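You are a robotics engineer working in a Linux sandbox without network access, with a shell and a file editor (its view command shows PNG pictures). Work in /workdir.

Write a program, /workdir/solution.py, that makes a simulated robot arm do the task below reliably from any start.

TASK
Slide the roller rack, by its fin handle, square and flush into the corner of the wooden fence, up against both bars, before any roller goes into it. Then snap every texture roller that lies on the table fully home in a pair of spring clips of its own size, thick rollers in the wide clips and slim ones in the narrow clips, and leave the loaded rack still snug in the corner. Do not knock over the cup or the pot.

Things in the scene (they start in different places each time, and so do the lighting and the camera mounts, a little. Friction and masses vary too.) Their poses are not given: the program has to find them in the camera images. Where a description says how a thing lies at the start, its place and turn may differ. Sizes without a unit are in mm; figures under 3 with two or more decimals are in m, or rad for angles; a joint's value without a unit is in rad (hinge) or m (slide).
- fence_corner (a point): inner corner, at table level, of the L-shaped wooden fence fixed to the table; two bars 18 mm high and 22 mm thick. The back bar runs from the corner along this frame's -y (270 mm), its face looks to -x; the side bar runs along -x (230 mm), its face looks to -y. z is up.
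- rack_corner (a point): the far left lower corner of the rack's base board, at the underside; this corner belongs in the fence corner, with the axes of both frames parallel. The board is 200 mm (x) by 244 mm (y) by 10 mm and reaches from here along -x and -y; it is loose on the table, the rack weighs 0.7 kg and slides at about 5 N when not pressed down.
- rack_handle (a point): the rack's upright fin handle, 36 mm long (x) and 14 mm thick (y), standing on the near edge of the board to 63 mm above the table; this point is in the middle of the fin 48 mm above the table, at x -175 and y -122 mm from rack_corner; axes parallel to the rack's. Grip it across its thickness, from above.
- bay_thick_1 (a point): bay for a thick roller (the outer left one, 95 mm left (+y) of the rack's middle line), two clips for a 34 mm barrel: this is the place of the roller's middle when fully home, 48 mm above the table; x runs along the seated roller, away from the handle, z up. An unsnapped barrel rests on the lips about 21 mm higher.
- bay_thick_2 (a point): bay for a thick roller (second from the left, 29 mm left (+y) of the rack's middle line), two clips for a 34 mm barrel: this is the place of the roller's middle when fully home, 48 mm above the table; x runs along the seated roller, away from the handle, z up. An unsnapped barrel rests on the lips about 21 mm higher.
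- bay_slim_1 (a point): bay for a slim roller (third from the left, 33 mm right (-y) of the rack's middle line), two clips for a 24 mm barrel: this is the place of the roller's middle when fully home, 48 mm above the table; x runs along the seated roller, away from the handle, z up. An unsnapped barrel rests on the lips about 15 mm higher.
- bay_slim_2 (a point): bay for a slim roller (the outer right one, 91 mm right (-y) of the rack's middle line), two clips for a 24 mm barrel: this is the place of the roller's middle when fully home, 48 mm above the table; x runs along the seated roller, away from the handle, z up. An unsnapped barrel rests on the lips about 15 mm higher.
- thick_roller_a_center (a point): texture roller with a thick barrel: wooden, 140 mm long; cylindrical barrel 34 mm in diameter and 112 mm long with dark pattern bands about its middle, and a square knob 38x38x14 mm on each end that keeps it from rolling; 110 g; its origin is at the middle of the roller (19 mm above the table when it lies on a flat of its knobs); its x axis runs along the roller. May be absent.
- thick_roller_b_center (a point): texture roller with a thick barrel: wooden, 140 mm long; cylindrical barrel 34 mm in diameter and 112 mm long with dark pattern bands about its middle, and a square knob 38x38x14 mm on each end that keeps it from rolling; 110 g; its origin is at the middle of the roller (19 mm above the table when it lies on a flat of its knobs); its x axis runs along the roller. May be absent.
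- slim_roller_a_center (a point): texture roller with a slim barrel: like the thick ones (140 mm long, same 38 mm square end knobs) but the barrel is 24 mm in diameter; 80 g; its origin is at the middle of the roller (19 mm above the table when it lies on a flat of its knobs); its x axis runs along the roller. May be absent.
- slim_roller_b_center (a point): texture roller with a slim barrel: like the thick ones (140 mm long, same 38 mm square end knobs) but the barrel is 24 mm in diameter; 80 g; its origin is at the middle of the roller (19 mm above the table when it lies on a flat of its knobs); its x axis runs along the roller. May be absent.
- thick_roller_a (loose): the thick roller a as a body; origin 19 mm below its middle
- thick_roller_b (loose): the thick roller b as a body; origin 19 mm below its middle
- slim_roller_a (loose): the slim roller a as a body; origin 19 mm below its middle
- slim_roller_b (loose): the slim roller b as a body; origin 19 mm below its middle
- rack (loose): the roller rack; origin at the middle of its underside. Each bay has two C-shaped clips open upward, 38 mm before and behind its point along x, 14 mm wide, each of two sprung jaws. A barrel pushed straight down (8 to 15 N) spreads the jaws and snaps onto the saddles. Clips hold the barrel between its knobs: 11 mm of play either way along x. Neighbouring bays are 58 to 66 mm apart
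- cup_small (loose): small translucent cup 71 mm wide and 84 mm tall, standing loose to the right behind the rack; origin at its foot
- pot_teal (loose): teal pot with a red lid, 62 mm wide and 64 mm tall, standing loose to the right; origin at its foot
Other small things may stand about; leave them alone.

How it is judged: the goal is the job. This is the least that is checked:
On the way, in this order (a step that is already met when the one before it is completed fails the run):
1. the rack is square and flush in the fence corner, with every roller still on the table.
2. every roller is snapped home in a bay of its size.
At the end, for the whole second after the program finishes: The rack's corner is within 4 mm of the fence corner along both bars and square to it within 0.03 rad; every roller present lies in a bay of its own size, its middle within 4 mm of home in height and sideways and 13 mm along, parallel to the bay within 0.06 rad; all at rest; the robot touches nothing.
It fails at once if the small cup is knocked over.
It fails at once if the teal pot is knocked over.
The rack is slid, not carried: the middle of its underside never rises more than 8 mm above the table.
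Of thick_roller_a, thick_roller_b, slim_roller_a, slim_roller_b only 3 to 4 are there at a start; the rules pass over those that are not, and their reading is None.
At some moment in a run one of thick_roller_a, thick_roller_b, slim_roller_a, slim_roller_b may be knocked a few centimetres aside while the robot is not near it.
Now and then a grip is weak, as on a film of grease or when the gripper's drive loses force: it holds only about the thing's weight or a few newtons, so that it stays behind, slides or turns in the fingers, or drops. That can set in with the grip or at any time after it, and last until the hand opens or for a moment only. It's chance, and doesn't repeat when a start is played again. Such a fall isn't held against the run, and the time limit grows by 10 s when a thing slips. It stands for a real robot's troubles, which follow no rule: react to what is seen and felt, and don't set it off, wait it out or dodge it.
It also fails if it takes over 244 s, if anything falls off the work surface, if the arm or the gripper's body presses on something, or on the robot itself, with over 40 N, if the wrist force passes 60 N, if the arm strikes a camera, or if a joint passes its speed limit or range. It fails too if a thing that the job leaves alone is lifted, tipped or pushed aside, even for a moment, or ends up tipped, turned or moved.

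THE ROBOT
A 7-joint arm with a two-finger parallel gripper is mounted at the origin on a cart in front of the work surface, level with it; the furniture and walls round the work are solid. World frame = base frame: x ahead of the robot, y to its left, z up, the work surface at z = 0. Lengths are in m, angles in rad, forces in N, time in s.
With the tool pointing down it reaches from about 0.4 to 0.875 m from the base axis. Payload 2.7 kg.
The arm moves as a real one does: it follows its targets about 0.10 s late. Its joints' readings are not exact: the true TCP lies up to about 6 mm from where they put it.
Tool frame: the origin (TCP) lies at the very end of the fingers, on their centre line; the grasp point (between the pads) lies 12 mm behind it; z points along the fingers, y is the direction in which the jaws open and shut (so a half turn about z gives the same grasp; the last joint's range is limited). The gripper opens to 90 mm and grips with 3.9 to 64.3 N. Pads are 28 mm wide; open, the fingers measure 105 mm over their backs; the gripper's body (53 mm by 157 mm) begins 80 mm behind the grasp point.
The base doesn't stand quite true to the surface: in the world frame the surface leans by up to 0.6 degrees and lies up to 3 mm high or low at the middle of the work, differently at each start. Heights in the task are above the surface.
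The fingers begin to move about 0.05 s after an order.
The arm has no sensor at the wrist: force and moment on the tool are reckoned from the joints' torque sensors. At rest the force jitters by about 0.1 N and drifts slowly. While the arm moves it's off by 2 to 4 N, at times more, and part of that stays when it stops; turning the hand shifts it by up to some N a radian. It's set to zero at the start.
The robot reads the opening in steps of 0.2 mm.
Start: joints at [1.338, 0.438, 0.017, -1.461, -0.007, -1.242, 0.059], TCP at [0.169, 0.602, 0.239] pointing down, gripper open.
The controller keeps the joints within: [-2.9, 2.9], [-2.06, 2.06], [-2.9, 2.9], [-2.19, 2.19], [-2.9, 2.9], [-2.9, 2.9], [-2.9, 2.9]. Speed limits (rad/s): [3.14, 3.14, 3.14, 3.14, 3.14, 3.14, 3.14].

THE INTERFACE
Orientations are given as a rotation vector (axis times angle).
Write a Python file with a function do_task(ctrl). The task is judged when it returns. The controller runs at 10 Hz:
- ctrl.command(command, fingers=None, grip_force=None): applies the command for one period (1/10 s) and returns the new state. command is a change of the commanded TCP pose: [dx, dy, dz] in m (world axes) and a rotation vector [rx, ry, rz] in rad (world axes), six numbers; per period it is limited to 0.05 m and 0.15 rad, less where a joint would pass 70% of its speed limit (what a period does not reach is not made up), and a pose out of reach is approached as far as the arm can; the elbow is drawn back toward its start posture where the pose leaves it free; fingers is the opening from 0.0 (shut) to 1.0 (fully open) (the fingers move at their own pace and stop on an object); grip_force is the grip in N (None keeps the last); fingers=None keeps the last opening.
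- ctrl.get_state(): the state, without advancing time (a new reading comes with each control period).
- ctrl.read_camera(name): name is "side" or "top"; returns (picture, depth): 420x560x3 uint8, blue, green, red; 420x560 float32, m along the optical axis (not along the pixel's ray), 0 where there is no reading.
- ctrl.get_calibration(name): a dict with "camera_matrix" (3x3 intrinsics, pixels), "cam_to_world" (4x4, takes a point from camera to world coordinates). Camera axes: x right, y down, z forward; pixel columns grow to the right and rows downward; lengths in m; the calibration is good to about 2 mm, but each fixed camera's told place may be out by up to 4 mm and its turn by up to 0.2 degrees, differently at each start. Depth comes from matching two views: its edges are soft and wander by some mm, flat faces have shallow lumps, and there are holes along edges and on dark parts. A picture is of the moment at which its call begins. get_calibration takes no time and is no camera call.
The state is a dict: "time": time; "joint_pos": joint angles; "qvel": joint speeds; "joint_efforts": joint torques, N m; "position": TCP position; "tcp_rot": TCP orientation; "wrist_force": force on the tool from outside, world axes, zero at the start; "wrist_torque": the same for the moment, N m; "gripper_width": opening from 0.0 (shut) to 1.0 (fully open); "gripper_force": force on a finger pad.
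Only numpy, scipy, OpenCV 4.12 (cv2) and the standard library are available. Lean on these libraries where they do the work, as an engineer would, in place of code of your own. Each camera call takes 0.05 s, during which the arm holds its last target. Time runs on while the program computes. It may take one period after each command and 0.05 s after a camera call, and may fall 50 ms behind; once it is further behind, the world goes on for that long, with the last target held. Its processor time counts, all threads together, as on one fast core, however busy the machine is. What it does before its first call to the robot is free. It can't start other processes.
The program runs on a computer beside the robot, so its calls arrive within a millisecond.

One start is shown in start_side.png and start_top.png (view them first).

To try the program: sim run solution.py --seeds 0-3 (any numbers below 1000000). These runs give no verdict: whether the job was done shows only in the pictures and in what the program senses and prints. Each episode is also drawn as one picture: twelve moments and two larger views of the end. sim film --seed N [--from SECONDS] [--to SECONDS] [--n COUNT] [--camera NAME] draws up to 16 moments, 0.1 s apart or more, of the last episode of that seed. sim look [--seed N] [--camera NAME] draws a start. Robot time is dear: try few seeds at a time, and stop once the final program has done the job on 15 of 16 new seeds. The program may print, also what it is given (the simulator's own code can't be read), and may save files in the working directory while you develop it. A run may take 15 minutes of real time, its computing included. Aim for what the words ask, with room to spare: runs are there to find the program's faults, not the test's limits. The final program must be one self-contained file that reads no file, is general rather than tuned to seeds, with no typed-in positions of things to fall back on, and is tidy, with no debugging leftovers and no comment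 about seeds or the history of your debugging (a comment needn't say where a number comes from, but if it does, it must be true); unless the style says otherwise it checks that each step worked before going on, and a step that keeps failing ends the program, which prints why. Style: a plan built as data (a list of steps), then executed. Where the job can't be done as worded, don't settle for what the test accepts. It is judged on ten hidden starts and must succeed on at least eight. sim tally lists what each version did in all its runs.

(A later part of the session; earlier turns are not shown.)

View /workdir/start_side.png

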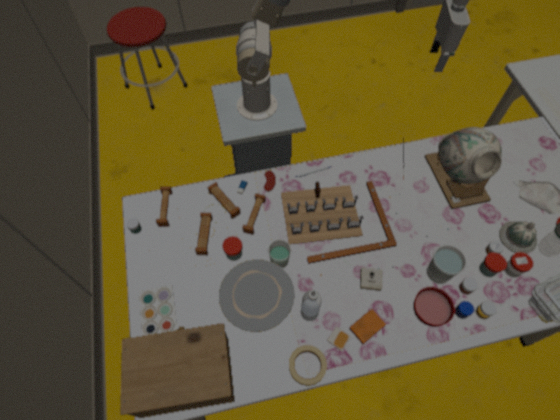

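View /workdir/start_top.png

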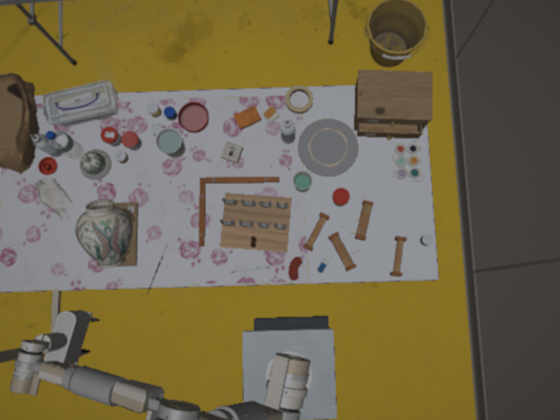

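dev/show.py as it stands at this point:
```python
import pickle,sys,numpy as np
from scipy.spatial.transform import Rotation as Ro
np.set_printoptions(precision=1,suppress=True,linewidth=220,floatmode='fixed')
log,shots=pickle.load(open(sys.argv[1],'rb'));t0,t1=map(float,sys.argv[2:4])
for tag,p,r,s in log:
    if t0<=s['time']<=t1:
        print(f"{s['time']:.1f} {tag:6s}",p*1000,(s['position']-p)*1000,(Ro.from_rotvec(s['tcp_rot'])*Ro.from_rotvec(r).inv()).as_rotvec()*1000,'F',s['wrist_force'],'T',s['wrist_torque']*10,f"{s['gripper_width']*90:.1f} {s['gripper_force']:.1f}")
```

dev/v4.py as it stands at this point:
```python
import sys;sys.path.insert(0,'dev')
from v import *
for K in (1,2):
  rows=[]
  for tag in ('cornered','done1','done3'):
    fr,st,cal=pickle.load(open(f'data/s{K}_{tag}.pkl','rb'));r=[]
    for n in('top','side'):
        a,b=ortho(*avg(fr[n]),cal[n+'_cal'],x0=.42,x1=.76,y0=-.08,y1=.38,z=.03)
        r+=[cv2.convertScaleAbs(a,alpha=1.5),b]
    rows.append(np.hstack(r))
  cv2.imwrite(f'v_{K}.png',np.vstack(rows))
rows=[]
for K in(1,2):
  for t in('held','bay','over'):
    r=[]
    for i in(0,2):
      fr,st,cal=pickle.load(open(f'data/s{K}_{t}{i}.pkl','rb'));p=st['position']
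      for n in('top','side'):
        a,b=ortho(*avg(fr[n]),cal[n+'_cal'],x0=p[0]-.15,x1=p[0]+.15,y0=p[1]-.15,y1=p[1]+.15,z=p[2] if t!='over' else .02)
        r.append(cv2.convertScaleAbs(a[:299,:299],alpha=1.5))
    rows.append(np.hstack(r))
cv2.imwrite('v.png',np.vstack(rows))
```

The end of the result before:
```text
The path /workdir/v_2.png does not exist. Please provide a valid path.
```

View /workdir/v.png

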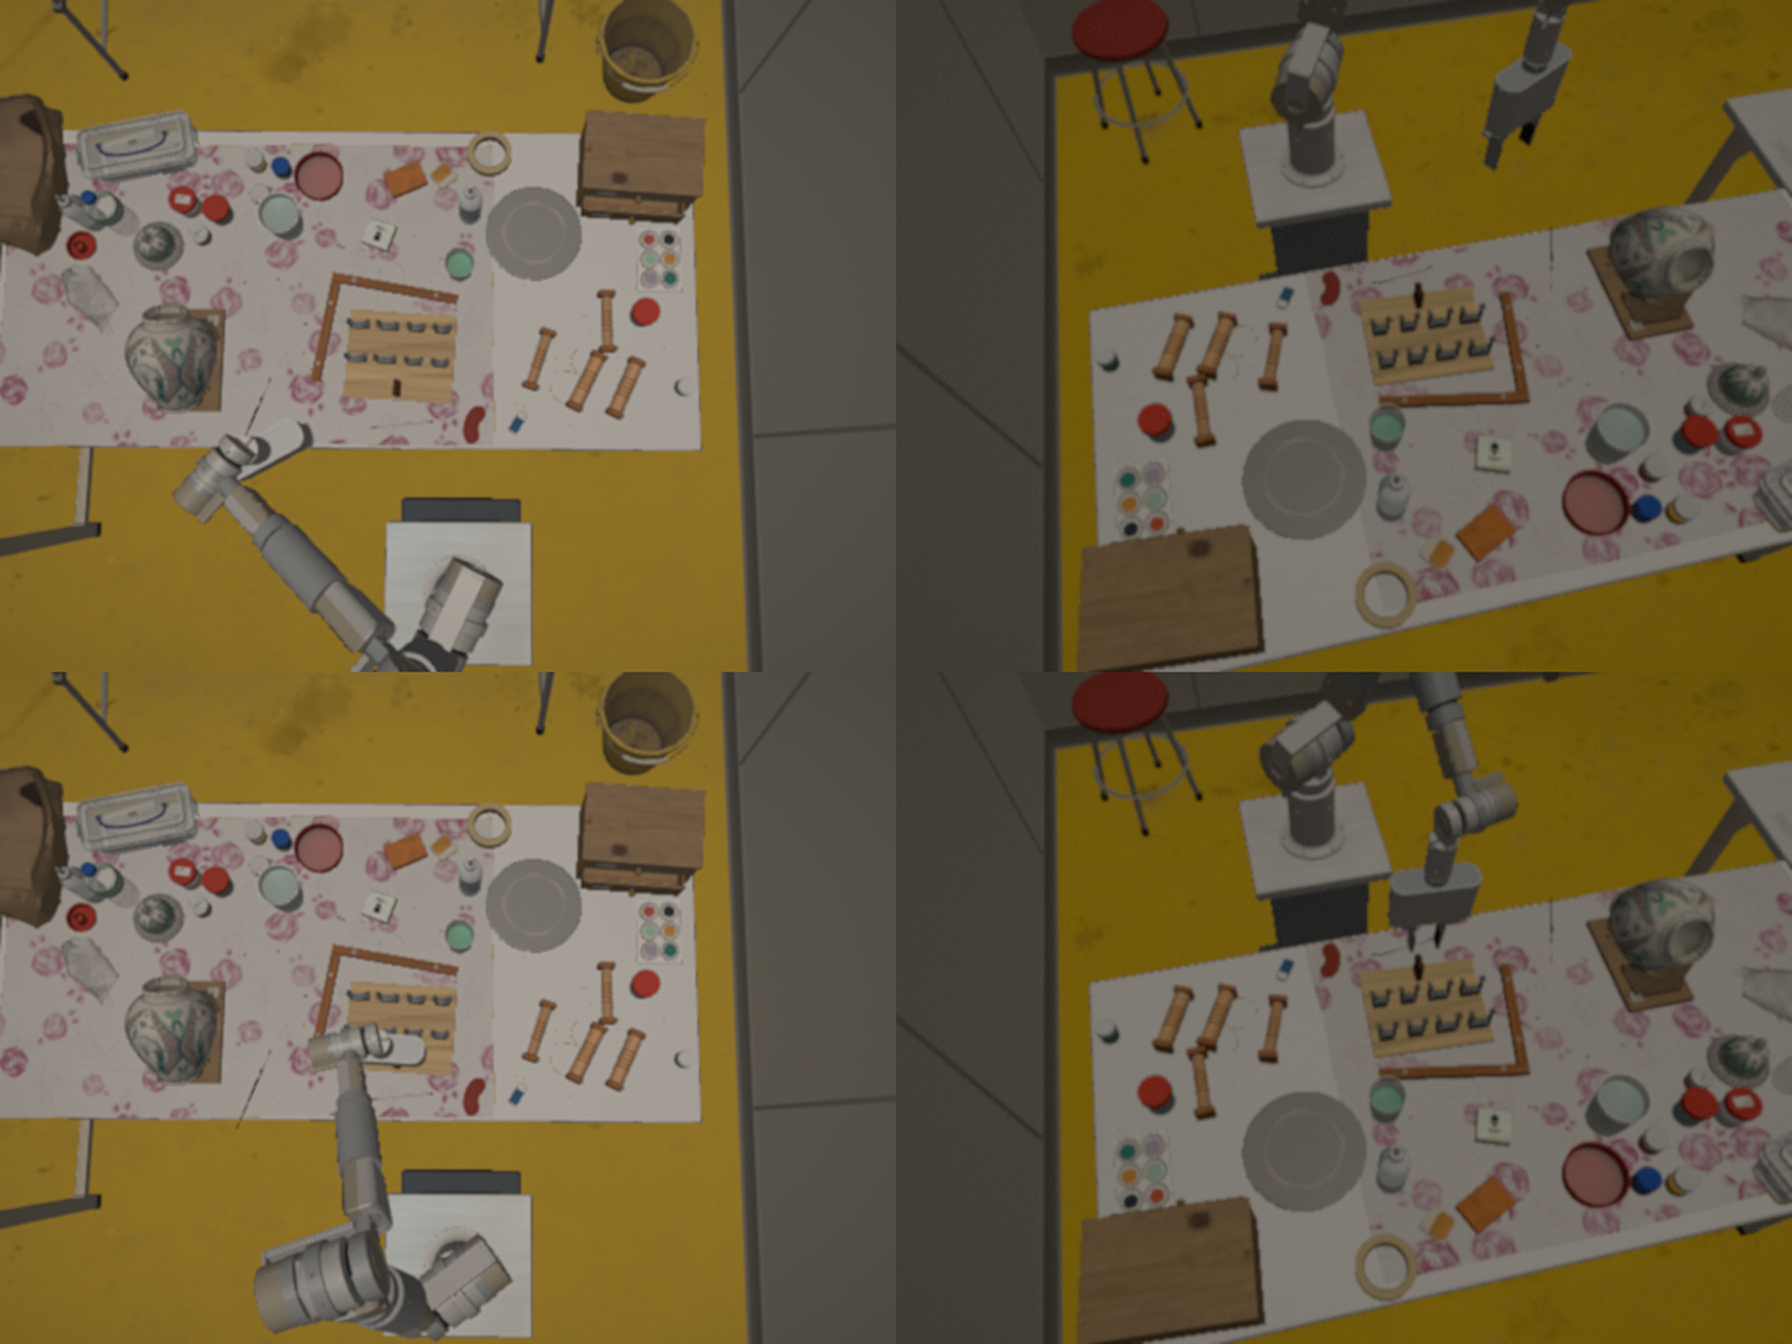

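```bash
cd /workdir; sed -i "s/('cornered','done1','done3')/('cornered','done1','done3' if K==1 else 'done2')/; s/for i in(0,2)/for i in((1,2) if K==1 or t!='over' else (0,3))/" dev/v4.py; python3 dev/v4.py;  python3 dev/show.py data/s2_log.pkl 87 89 | cut -c1-150;  python3 dev/show.py data/s1_log.pkl 40 62 | grep -e press -e grip| cut -c1-150
```

View /workdir/v_2.png

View /workdir/v.png

```text
87.0 go     [ 547.3 -273.6  125.9] [ 1.1  0.2 14.1] [-3.3 -6.9  0.1] F [-1.7  0.8  2.0] T [-0.4  0.4 -0.5] 58.6 0.0
87.1 go     [ 547.3 -273.6  113.8] [ 1.3 -0.0 16.6] [-3.7 -7.8 -0.1] F [-2.3  0.1  2.3] T [-0.4  0.6 -0.1] 58.6 0.0
87.2 go     [ 547.3 -273.6  100.2] [ 0.9  0.2 16.5] [-2.9 -5.2 -0.1] F [-2.0 -1.1  0.3] T [ 0.3 -0.7  0.9] 58.6 0.0
87.3 go     [ 547.3 -273.6   86.0] [ 0.5  0.3 15.6] [-2.2 -2.6 -0.1] F [-1.9  0.4  0.9] T [-0.4 -0.1 -0.4] 58.6 0.0
87.4 go     [ 547.3 -273.6   71.8] [ 0.2  0.4 14.7] [-1.8 -0.9 -0.1] F [-2.1  1.5 -0.4] T [-0.8 -1.2 -1.2] 58.6 0.0
87.5 go     [ 547.3 -273.6   58.2] [ 0.1  0.4 13.6] [-1.6  0.0 -0.1] F [-2.9  0.4 -0.2] T [-0.3 -1.1 -0.3] 58.6 0.0
87.6 go     [ 547.3 -273.6   46.1] [-0.0  0.5 12.2] [-1.5  0.5 -0.1] F [-3.6 -1.6 -1.1] T [ 0.4 -2.1  1.1] 58.6 0.0
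87.7 go     [ 547.3 -273.6   36.0] [-0.1  0.5 10.3] [-1.4  0.7 -0.1] F [-3.4 -1.1 -0.1] T [ 0.3 -1.4  0.9] 58.6 0.0
87.8 go     [ 547.3 -273.6   28.3] [-0.1  0.5  8.0] [-1.4  0.7 -0.1] F [-1.6 -0.1  0.3] T [-0.1 -0.1  0.2] 58.6 0.0
87.9 go     [ 547.3 -273.6   23.6] [-0.0  0.4  7.6] [-1.3  1.8  0.1] F [-2.7  6.5 43.0] T [13.6 18.8 -2.5] 58.6 20.9
88.0 go     [ 547.3 -273.6   22.0] [0.2 0.3 8.9] [-0.9  2.4  0.0] F [-9.0 10.5 54.7] T [21.8 36.2 -3.9] 58.6 26.7
48.4 grip   [ 645.5 -272.2    8.6] [-0.1 -0.4 -5.0] [-1.7  1.7  0.5] F [-5.1  1.1  4.6] T [-2.1  2.7 -1.1] 55.9 1.7
48.5 grip   [ 645.5 -272.2    8.6] [-0.1 -0.3 -4.9] [-0.6  1.1 -0.8] F [-3.6  1.8  1.2] T [-0.4 -0.0 -1.3] 45.4 0.1
48.6 grip   [ 645.5 -272.2    8.6] [-0.4  1.1 -4.0] [ 1.2  1.8 -0.1] F [-4.8  2.1  0.3] T [ 0.4  0.6 -1.8] 33.6 0.1
48.7 grip   [ 645.5 -272.2    8.6] [-0.1  1.0 -2.1] [0.2 0.6 0.5] F [-4.9  2.1 -0.7] T [ 0.3  0.9 -1.7] 23.7 29.6
48.8 grip   [ 645.5 -272.2    8.6] [ 0.0  0.6 -0.7] [-0.5 -0.6  0.2] F [-4.1  2.0 -0.7] T [ 0.2  0.7 -1.4] 23.7 29.6
48.9 grip   [ 645.5 -272.2    8.6] [0.2 0.5 0.2] [-0.8 -1.3  0.0] F [-4.1  2.0 -0.5] T [-0.1  0.6 -1.4] 23.7 29.6
54.8 press  [637.4 116.3 103.5] [0.1 0.4 2.8] [-0.1 -1.4  0.4] F [-3.4  0.1 -1.1] T [ 0.1  0.9 -0.2] 23.7 29.6
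54.9 press  [637.4 116.3  97.6] [-0.5  0.2  6.8] [-0.9  1.3  0.1] F [-4.2  0.9 -1.1] T [0.1 1.9 0.7] 23.7 29.6
55.0 press  [637.4 116.3  89.6] [ 2.3  0.7 10.5] [ 0.5 -4.0 -0.2] F [-2.4  1.6 -0.8] T [0.4 0.7 1.0] 23.7 29.6
55.1 press  [637.4 116.3  81.6] [ 2.9  0.9 10.7] [ 1.0 -5.5 -0.2] F [-2.8  2.0  0.2] T [ 0.4 -0.3  1.4] 23.7 29.6
55.2 press  [637.4 116.3  75.8] [1.3 0.7 7.6] [ 0.4 -2.5 -0.1] F [-3.6  2.5 -0.9] T [0.6 0.4 1.8] 23.7 29.6
55.3 press  [637.4 116.3  73.6] [0.3 0.4 3.3] [ 0.0 -0.7 -0.1] F [-2.6  1.9 -1.1] T [0.3 0.3 1.3] 23.7 29.6
55.4 press  [637.4 116.3  73.6] [0.1 0.4 0.9] [-0.0 -0.6 -0.0] F [-2.9  1.6 -0.8] T [0.3 0.3 1.2] 23.7 29.6
55.5 press  [637.4 116.3  73.6] [0.2 0.4 0.8] [ 0.1 -1.3 -0.0] F [-2.7  1.9 -0.9] T [0.5 0.4 1.3] 23.7 29.6
55.6 press  [637.4 116.3  73.6] [0.1 0.4 0.8] [ 0.1 -1.4 -0.0] F [-2.7  2.1 -1.0] T [0.5 0.4 1.5] 23.7 29.6
55.7 press  [637.4 116.3  73.6] [-0.1  0.3  0.8] [ 0.1 -1.3 -0.0] F [-2.6  2.1 -0.7] T [0.5 0.3 1.5] 23.7 29.6
55.8 press  [637.4 116.3  72.1] [-0.2  0.3  2.3] [ 0.0 -1.3 -0.0] F [-3.1  2.1 -0.4] T [0.4 0.7 1.5] 23.7 29.6
55.9 press  [637.4 116.3  70.6] [0.3 0.4 2.6] [ 0.3 -2.3 -0.0] F [-3.2  2.5 -0.9] T [0.5 0.5 1.6] 23.7 29.6
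56.0 press  [637.4 116.3  69.1] [0.5 0.5 2.6] [ 0.4 -2.4 -0.1] F [-2.8  2.1 -0.6] T [0.3 0.3 1.5] 23.7 29.6
56.1 press  [637.4 116.3  67.6] [0.8 0.5 2.9] [ 0.4 -2.8  0.0] F [-3.8  2.9  2.4] T [1.7 1.4 2.3] 23.7 29.6
56.2 press  [637.4 116.3  66.1] [1.2 0.6 3.2] [ 0.5 -3.9 -0.1] F [-2.9  2.7  3.6] T [ 0.5 -0.8  2.0] 23.7 29.6
56.3 press  [637.4 116.3  64.6] [1.1 0.4 3.2] [ 0.4 -3.9 -0.0] F [-3.5  2.8  5.4] T [ 0.8 -1.0  2.1] 23.7 29.6
56.4 press  [637.4 116.3  63.1] [1.3 0.3 3.6] [ 0.2 -4.4 -0.0] F [-3.8  2.4  8.1] T [ 0.6 -0.7  1.9] 23.7 29.8
56.5 press  [637.4 116.3  61.6] [1.6 0.2 4.1] [ 0.1 -5.1 -0.2] F [-3.9  2.0 10.1] T [ 0.4 -0.3  1.9] 23.7 29.9
56.6 press  [637.4 116.3  60.1] [1.7 0.1 4.5] [ 0.0 -5.5 -0.4] F [-4.3  1.5 11.3] T [0.2 1.0 1.4] 23.5 30.0
56.7 press  [637.4 116.3  58.6] [ 1.5 -0.1  4.7] [-0.2 -5.0 -0.4] F [-5.4  1.5 12.2] T [-0.1  2.5  1.5] 23.5 30.0
56.8 press  [637.4 116.3  57.1] [ 1.2 -0.2  4.7] [-0.3 -4.2 -0.5] F [-5.9  1.0 11.9] T [-0.4  3.5  1.2] 23.5 30.0
56.9 press  [637.4 116.3  55.6] [ 0.8 -0.2  4.6] [-0.5 -3.4 -0.5] F [-7.0  1.1 12.5] T [-0.7  4.5  1.3] 23.5 30.0
57.0 press  [637.4 116.3  54.1] [ 0.6 -0.3  4.5] [-0.6 -2.7 -0.5] F [-7.9  1.4 12.8] T [-0.7  5.3  1.4] 23.5 30.0
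57.1 press  [637.4 116.3  52.6] [ 0.3 -0.3  4.4] [-0.7 -2.2 -0.6] F [-7.5  1.3 11.2] T [-0.7  6.3  1.5] 23.5 30.0
57.2 press  [637.4 116.3  51.1] [ 0.1 -0.3  4.4] [-0.7 -1.7 -0.7] F [-8.9  1.9 15.0] T [-0.4  8.4  1.4] 23.5 30.0
57.3 press  [637.4 116.3  49.6] [ 0.1 -0.3  4.8] [-0.8 -1.6 -0.6] F [-8.9  1.8 15.9] T [-0.2 10.0  1.6] 23.5 30.0
57.4 press  [637.4 116.3  48.1] [ 0.1 -0.3  4.9] [-0.8 -1.6 -0.8] F [-8.8  2.1 15.1] T [-0.7  9.4  1.7] 23.5 30.0
57.5 press  [637.4 116.3  46.6] [ 0.1 -0.2  4.6] [-0.7 -1.6 -0.6] F [-7.9  2.7 12.9] T [-0.3  7.3  2.2] 23.5 30.0
57.6 press  [637.4 116.3  45.1] [ 0.1 -0.2  4.0] [-0.6 -1.6 -0.5] F [-6.2  2.5  9.8] T [-0.3  4.8  2.3] 23.3 30.0
57.7 press  [637.4 116.3  43.6] [-0.0 -0.2  3.5] [-0.5 -1.3 -0.5] F [-5.9  3.0 15.7] T [0.0 6.5 2.3] 23.3 30.0
57.8 press  [637.4 116.3  42.1] [ 0.0 -0.2  4.7] [-0.8 -1.4 -0.5] F [-7.7  3.2 21.5] T [ 0.3 10.3  2.0] 23.3 30.0
57.9 press  [637.4 116.3  48.8] [ 0.4  0.1 -2.7] [ 0.1 -2.9 -0.5] F [-2.7  3.4  1.9] T [0.5 0.9 2.5] 25.9 0.7
```

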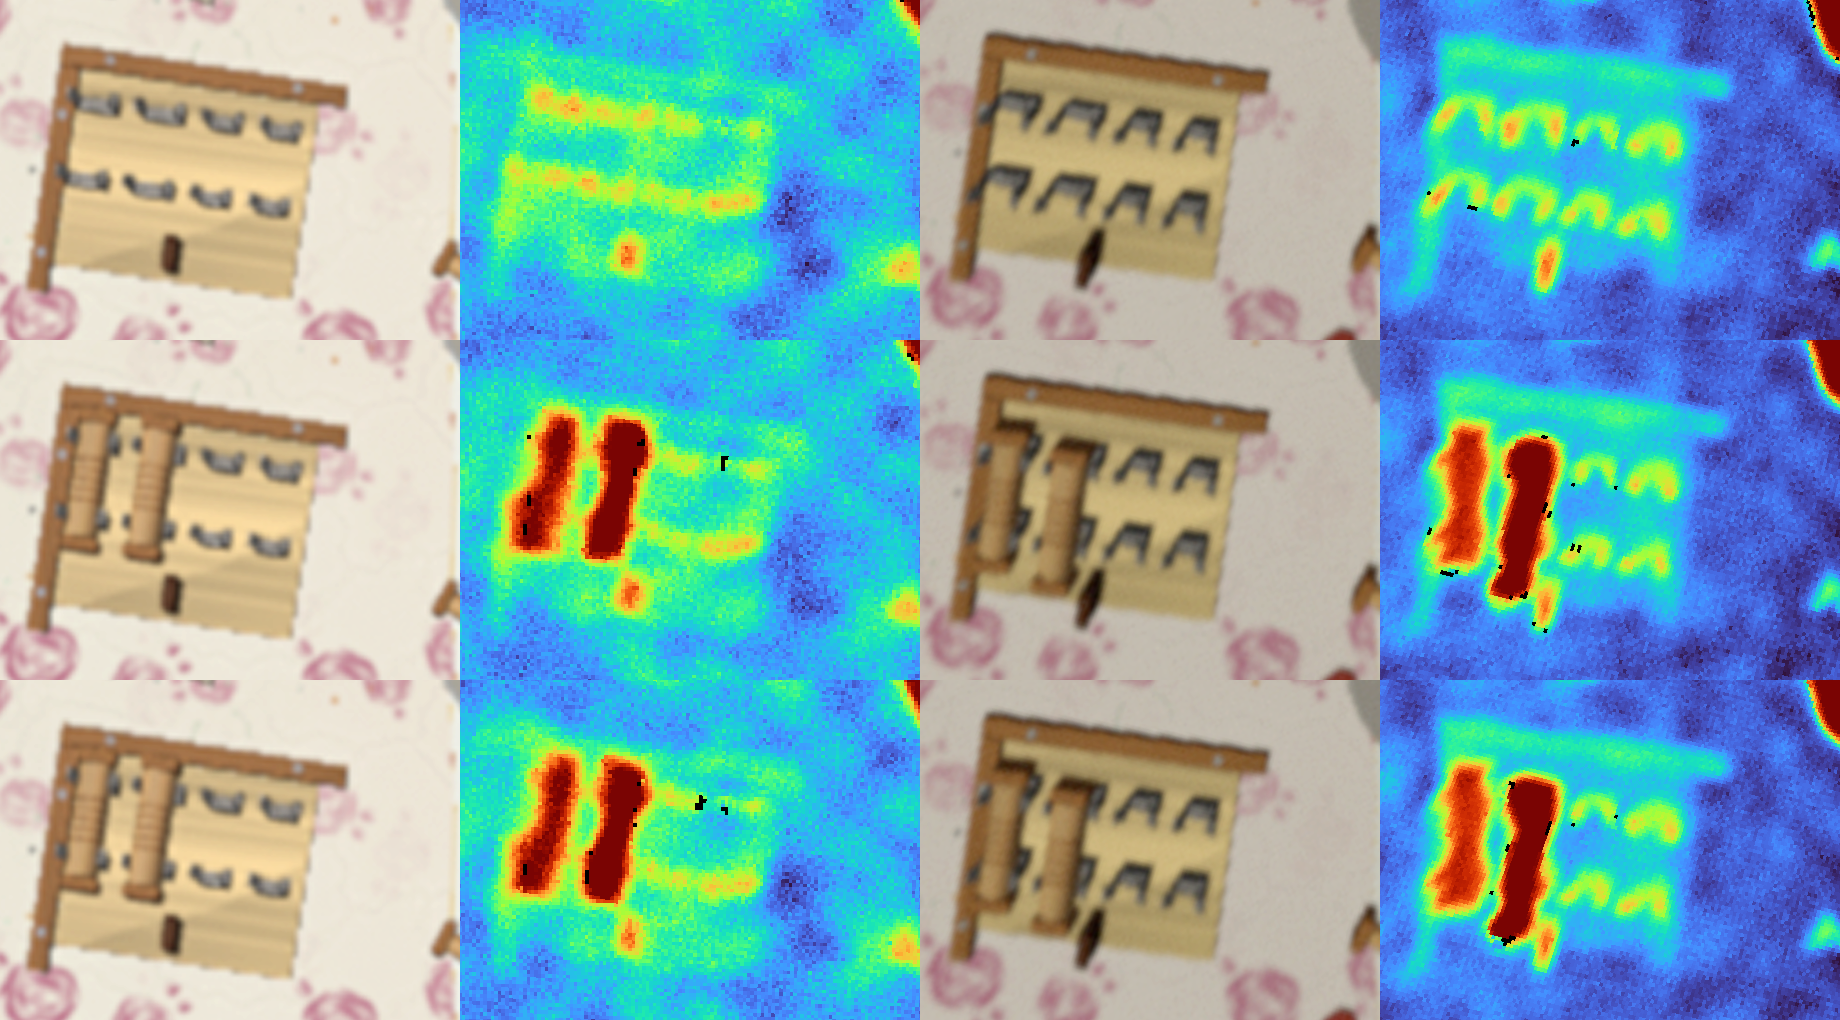

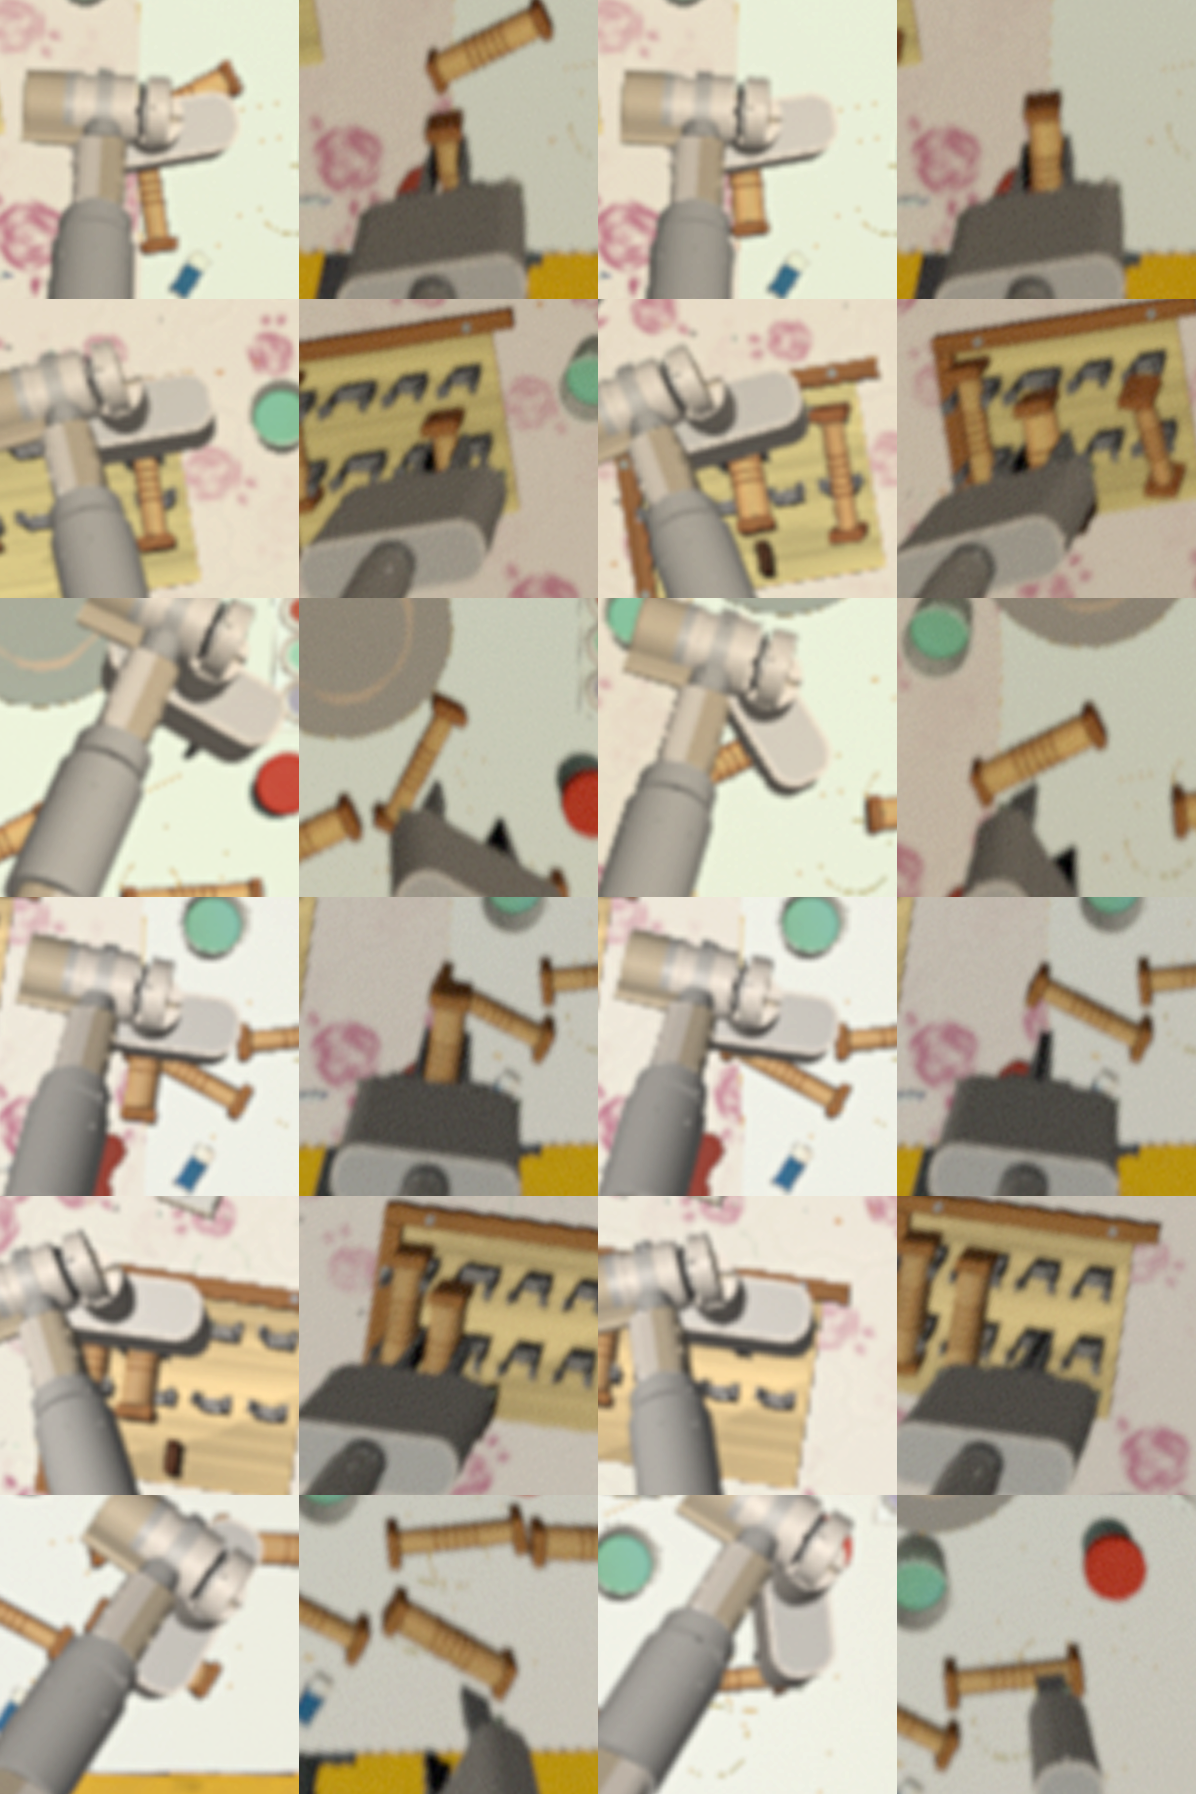

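```bash
cd /workdir; python3 dev/show.py data/s2_log.pkl 62 80 | grep -e grip -e lift| cut -c1-150 | head -30; python3 - <<'E'
import pickle,numpy as np
np.set_printoptions(precision=2,suppress=True,linewidth=220,floatmode='fixed')
for K in(1,2):
    log,_=pickle.load(open(f'data/s{K}_log.pkl','rb'))
    q=np.array([s['joint_pos'] for *_,s in log]);print(q.min(0),q.max(0))
    e=np.array([s['position']-p for _,p,r,s in log]);print(e[-1]*1000)
    F=np.array([s['wrist_force'] for t,p,r,s in log if t in('go','carry')][:-5]);print(F.min(0),F.max(0),abs(np.diff(F,axis=0)).max(0))
E
```

```text
72.6 grip   [ 474.2 -118.4    6.8] [-1.2  0.3 -0.3] [ 1.5  1.5 -0.4] F [0.5 1.2 1.7] T [-1.4 -1.0  1.0] 55.9 0.0
72.7 grip   [ 474.2 -118.4    6.8] [-1.0  0.2  0.2] [ 1.2  0.9 -0.5] F [0.3 1.0 1.7] T [-1.2 -0.9  0.8] 45.4 0.0
72.8 grip   [ 474.2 -118.4    6.8] [-1.0  0.2  0.5] [ 1.0  0.5 -0.5] F [0.1 0.9 1.9] T [-1.3 -1.2  0.7] 33.6 0.0
72.9 grip   [ 474.2 -118.4    6.8] [-0.8  0.6  0.6] [1.2 0.4 0.4] F [-0.3  0.2  2.2] T [-1.9 -1.2  0.2] 23.7 30.0
73.0 grip   [ 474.2 -118.4    6.8] [-0.6  0.9  0.6] [1.6 0.2 0.7] F [-0.3  0.7  2.6] T [-1.5 -1.0  0.6] 23.5 30.0
73.1 grip   [ 474.2 -118.4    6.8] [-0.5  0.8  0.6] [1.8 0.1 0.3] F [-0.0  1.0  2.4] T [-0.8 -1.4  0.4] 23.9 9.4
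73.2 lift   [ 474.2 -118.4    8.8] [-0.7  0.7 -1.1] [1.8 0.5 0.2] F [0.2 0.8 1.8] T [-1.5 -1.8  0.6] 24.0 3.6
73.3 lift   [ 474.2 -118.4   14.5] [-1.1  0.8 -4.7] [2.3 1.7 0.1] F [-0.1  0.4  0.8] T [-1.0 -1.1  0.2] 24.0 3.6
73.4 lift   [ 474.2 -118.4   23.6] [-0.7  1.0 -8.0] [3.2 1.6 0.1] F [-0.6 -0.0  0.0] T [-0.2 -0.3 -0.3] 24.0 3.6
73.5 lift   [ 474.2 -118.4   35.2] [ -0.2   1.3 -10.4] [4.5 0.9 0.3] F [-2.4 -0.6  3.3] T [ 0.5  1.3 -1.0] 20.8 3.7
73.6 lift   [ 474.2 -118.4   48.4] [  0.9   1.8 -11.7] [ 4.7 -1.3  1.5] F [-0.7 -0.7 -0.8] T [ 0.6 -0.3 -1.0] 3.6 0.0
73.7 lift   [ 474.2 -118.4   62.2] [  0.7   1.1 -12.1] [ 3.5 -1.5  0.7] F [-0.9 -0.4 -1.4] T [ 0.4  0.5 -0.3] 0.5 0.0
73.8 lift   [ 474.2 -118.4   75.5] [  0.8   0.8 -11.5] [ 2.8 -2.0  0.5] F [-0.7 -0.7  0.3] T [-0.0 -0.3 -0.6] 0.5 0.0
73.9 lift   [ 474.2 -118.4   87.1] [ 0.9  0.9 -9.9] [ 2.6 -2.5  0.7] F [-0.8 -1.2  0.7] T [ 0.3 -0.8 -1.2] 0.5 0.0
74.0 lift   [ 474.2 -118.4   96.1] [ 0.8  0.6 -7.5] [ 2.1 -2.6  0.4] F [0.4 0.2 1.7] T [-0.8 -0.8  0.4] 0.5 0.0
74.1 lift   [ 474.2 -118.4  101.9] [ 0.7  0.5 -4.4] [ 1.7 -2.6  0.2] F [ 0.0 -0.7  2.0] T [-0.6 -1.2 -0.5] 0.5 0.0
74.2 lift   [ 474.2 -118.4  103.8] [ 0.6  0.4 -1.0] [ 1.5 -2.4  0.1] F [ 0.2 -0.1  1.3] T [-0.3 -0.6 -0.2] 0.5 0.0
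74.3 lift   [ 474.3 -118.3  103.8] [0.3 0.1 0.9] [ 1.2 -1.7  3.6] F [-0.1  0.6  1.4] T [-0.8 -0.8  0.4] 0.5 0.0
74.4 lift   [ 474.5 -117.8  103.8] [-0.2 -0.4  1.0] [ 1.2 -0.9 11.5] F [ 0.3 -0.4  1.5] T [-0.7 -0.9 -0.1] 0.5 0.0
74.5 lift   [ 474.8 -117.0  103.8] [-0.4 -0.3  1.0] [ 1.2 -0.7 22.4] F [-0.8 -0.5  1.3] T [-0.6 -1.1 -0.6] 0.5 0.0
74.6 lift   [ 475.3 -115.8  103.8] [-0.1 -0.8  1.6] [-0.1 -1.7 33.3] F [-0.6  0.1  0.8] T [-0.5 -1.0 -0.3] 0.5 0.0
74.7 lift   [ 475.9 -114.4  103.8] [ 0.0 -2.0  2.5] [-2.4 -2.9 43.7] F [-1.2 -0.4  0.1] T [-0.1 -0.5 -0.7] 0.5 0.0
74.8 lift   [ 476.6 -112.8  103.8] [ 0.1 -2.6  3.4] [-3.5 -4.5 52.7] F [-0.6  0.1 -0.5] T [ 0.2  0.0 -0.4] 0.5 0.0
74.9 lift   [ 477.3 -110.9  103.8] [ 0.4 -2.8  4.5] [-3.6 -6.8 60.1] F [-1.5 -0.5  0.1] T [ 0.1 -0.7 -1.1] 0.5 0.0
75.0 lift   [ 478.2 -108.8  103.8] [ 0.5 -2.9  5.0] [-3.6 -8.0 66.5] F [-1.5 -1.7 -0.2] T [ 0.8 -0.6 -1.7] 0.5 0.0
75.1 lift   [ 479.1 -106.6  103.8] [ 0.4 -3.1  5.0] [-3.6 -8.1 71.9] F [-0.7 -1.5  0.3] T [ 0.3 -0.4 -1.1] 0.5 0.0
75.2 lift   [ 480.1 -104.2  103.8] [ 0.4 -3.2  5.0] [-3.6 -8.2 76.0] F [-0.5 -1.4  1.2] T [-0.2 -0.7 -0.9] 0.5 0.0
75.3 lift   [ 481.1 -101.7  103.8] [ 0.3 -3.2  5.0] [-3.6 -8.2 79.0] F [-1.4 -1.6  0.5] T [ 0.2 -0.7 -1.6] 0.5 0.0
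75.4 lift   [482.1 -99.2 103.8] [ 0.3 -3.2  5.0] [-3.6 -8.3 80.7] F [-1.8 -2.9  0.0] T [ 1.0 -0.8 -2.2] 0.5 0.0
75.5 lift   [483.2 -96.7 103.8] [ 0.3 -3.2  5.0] [-3.6 -8.3 81.1] F [-3.0 -3.1 -0.7] T [ 1.7 -1.1 -2.9] 0.5 0.0
[-0.67 -0.00 -0.52 -2.04 -0.18 -1.24 -0.99] [ 1.34  0.81  0.29 -1.30  0.26 -0.69  0.97]
[-0.47  1.72  2.81]
[-6.48 -3.49 -3.45] [2.51 6.32 2.28] [2.95 4.06 3.19]
[-0.62  0.00 -0.46 -2.06 -0.02 -1.24 -2.20] [ 1.34  0.78  0.13 -1.37  0.23 -0.60  0.94]
[0.17 0.27 8.90]
[-5.07 -4.66 -4.36] [2.35 2.80 3.58] [4.08 3.27 3.56]
```

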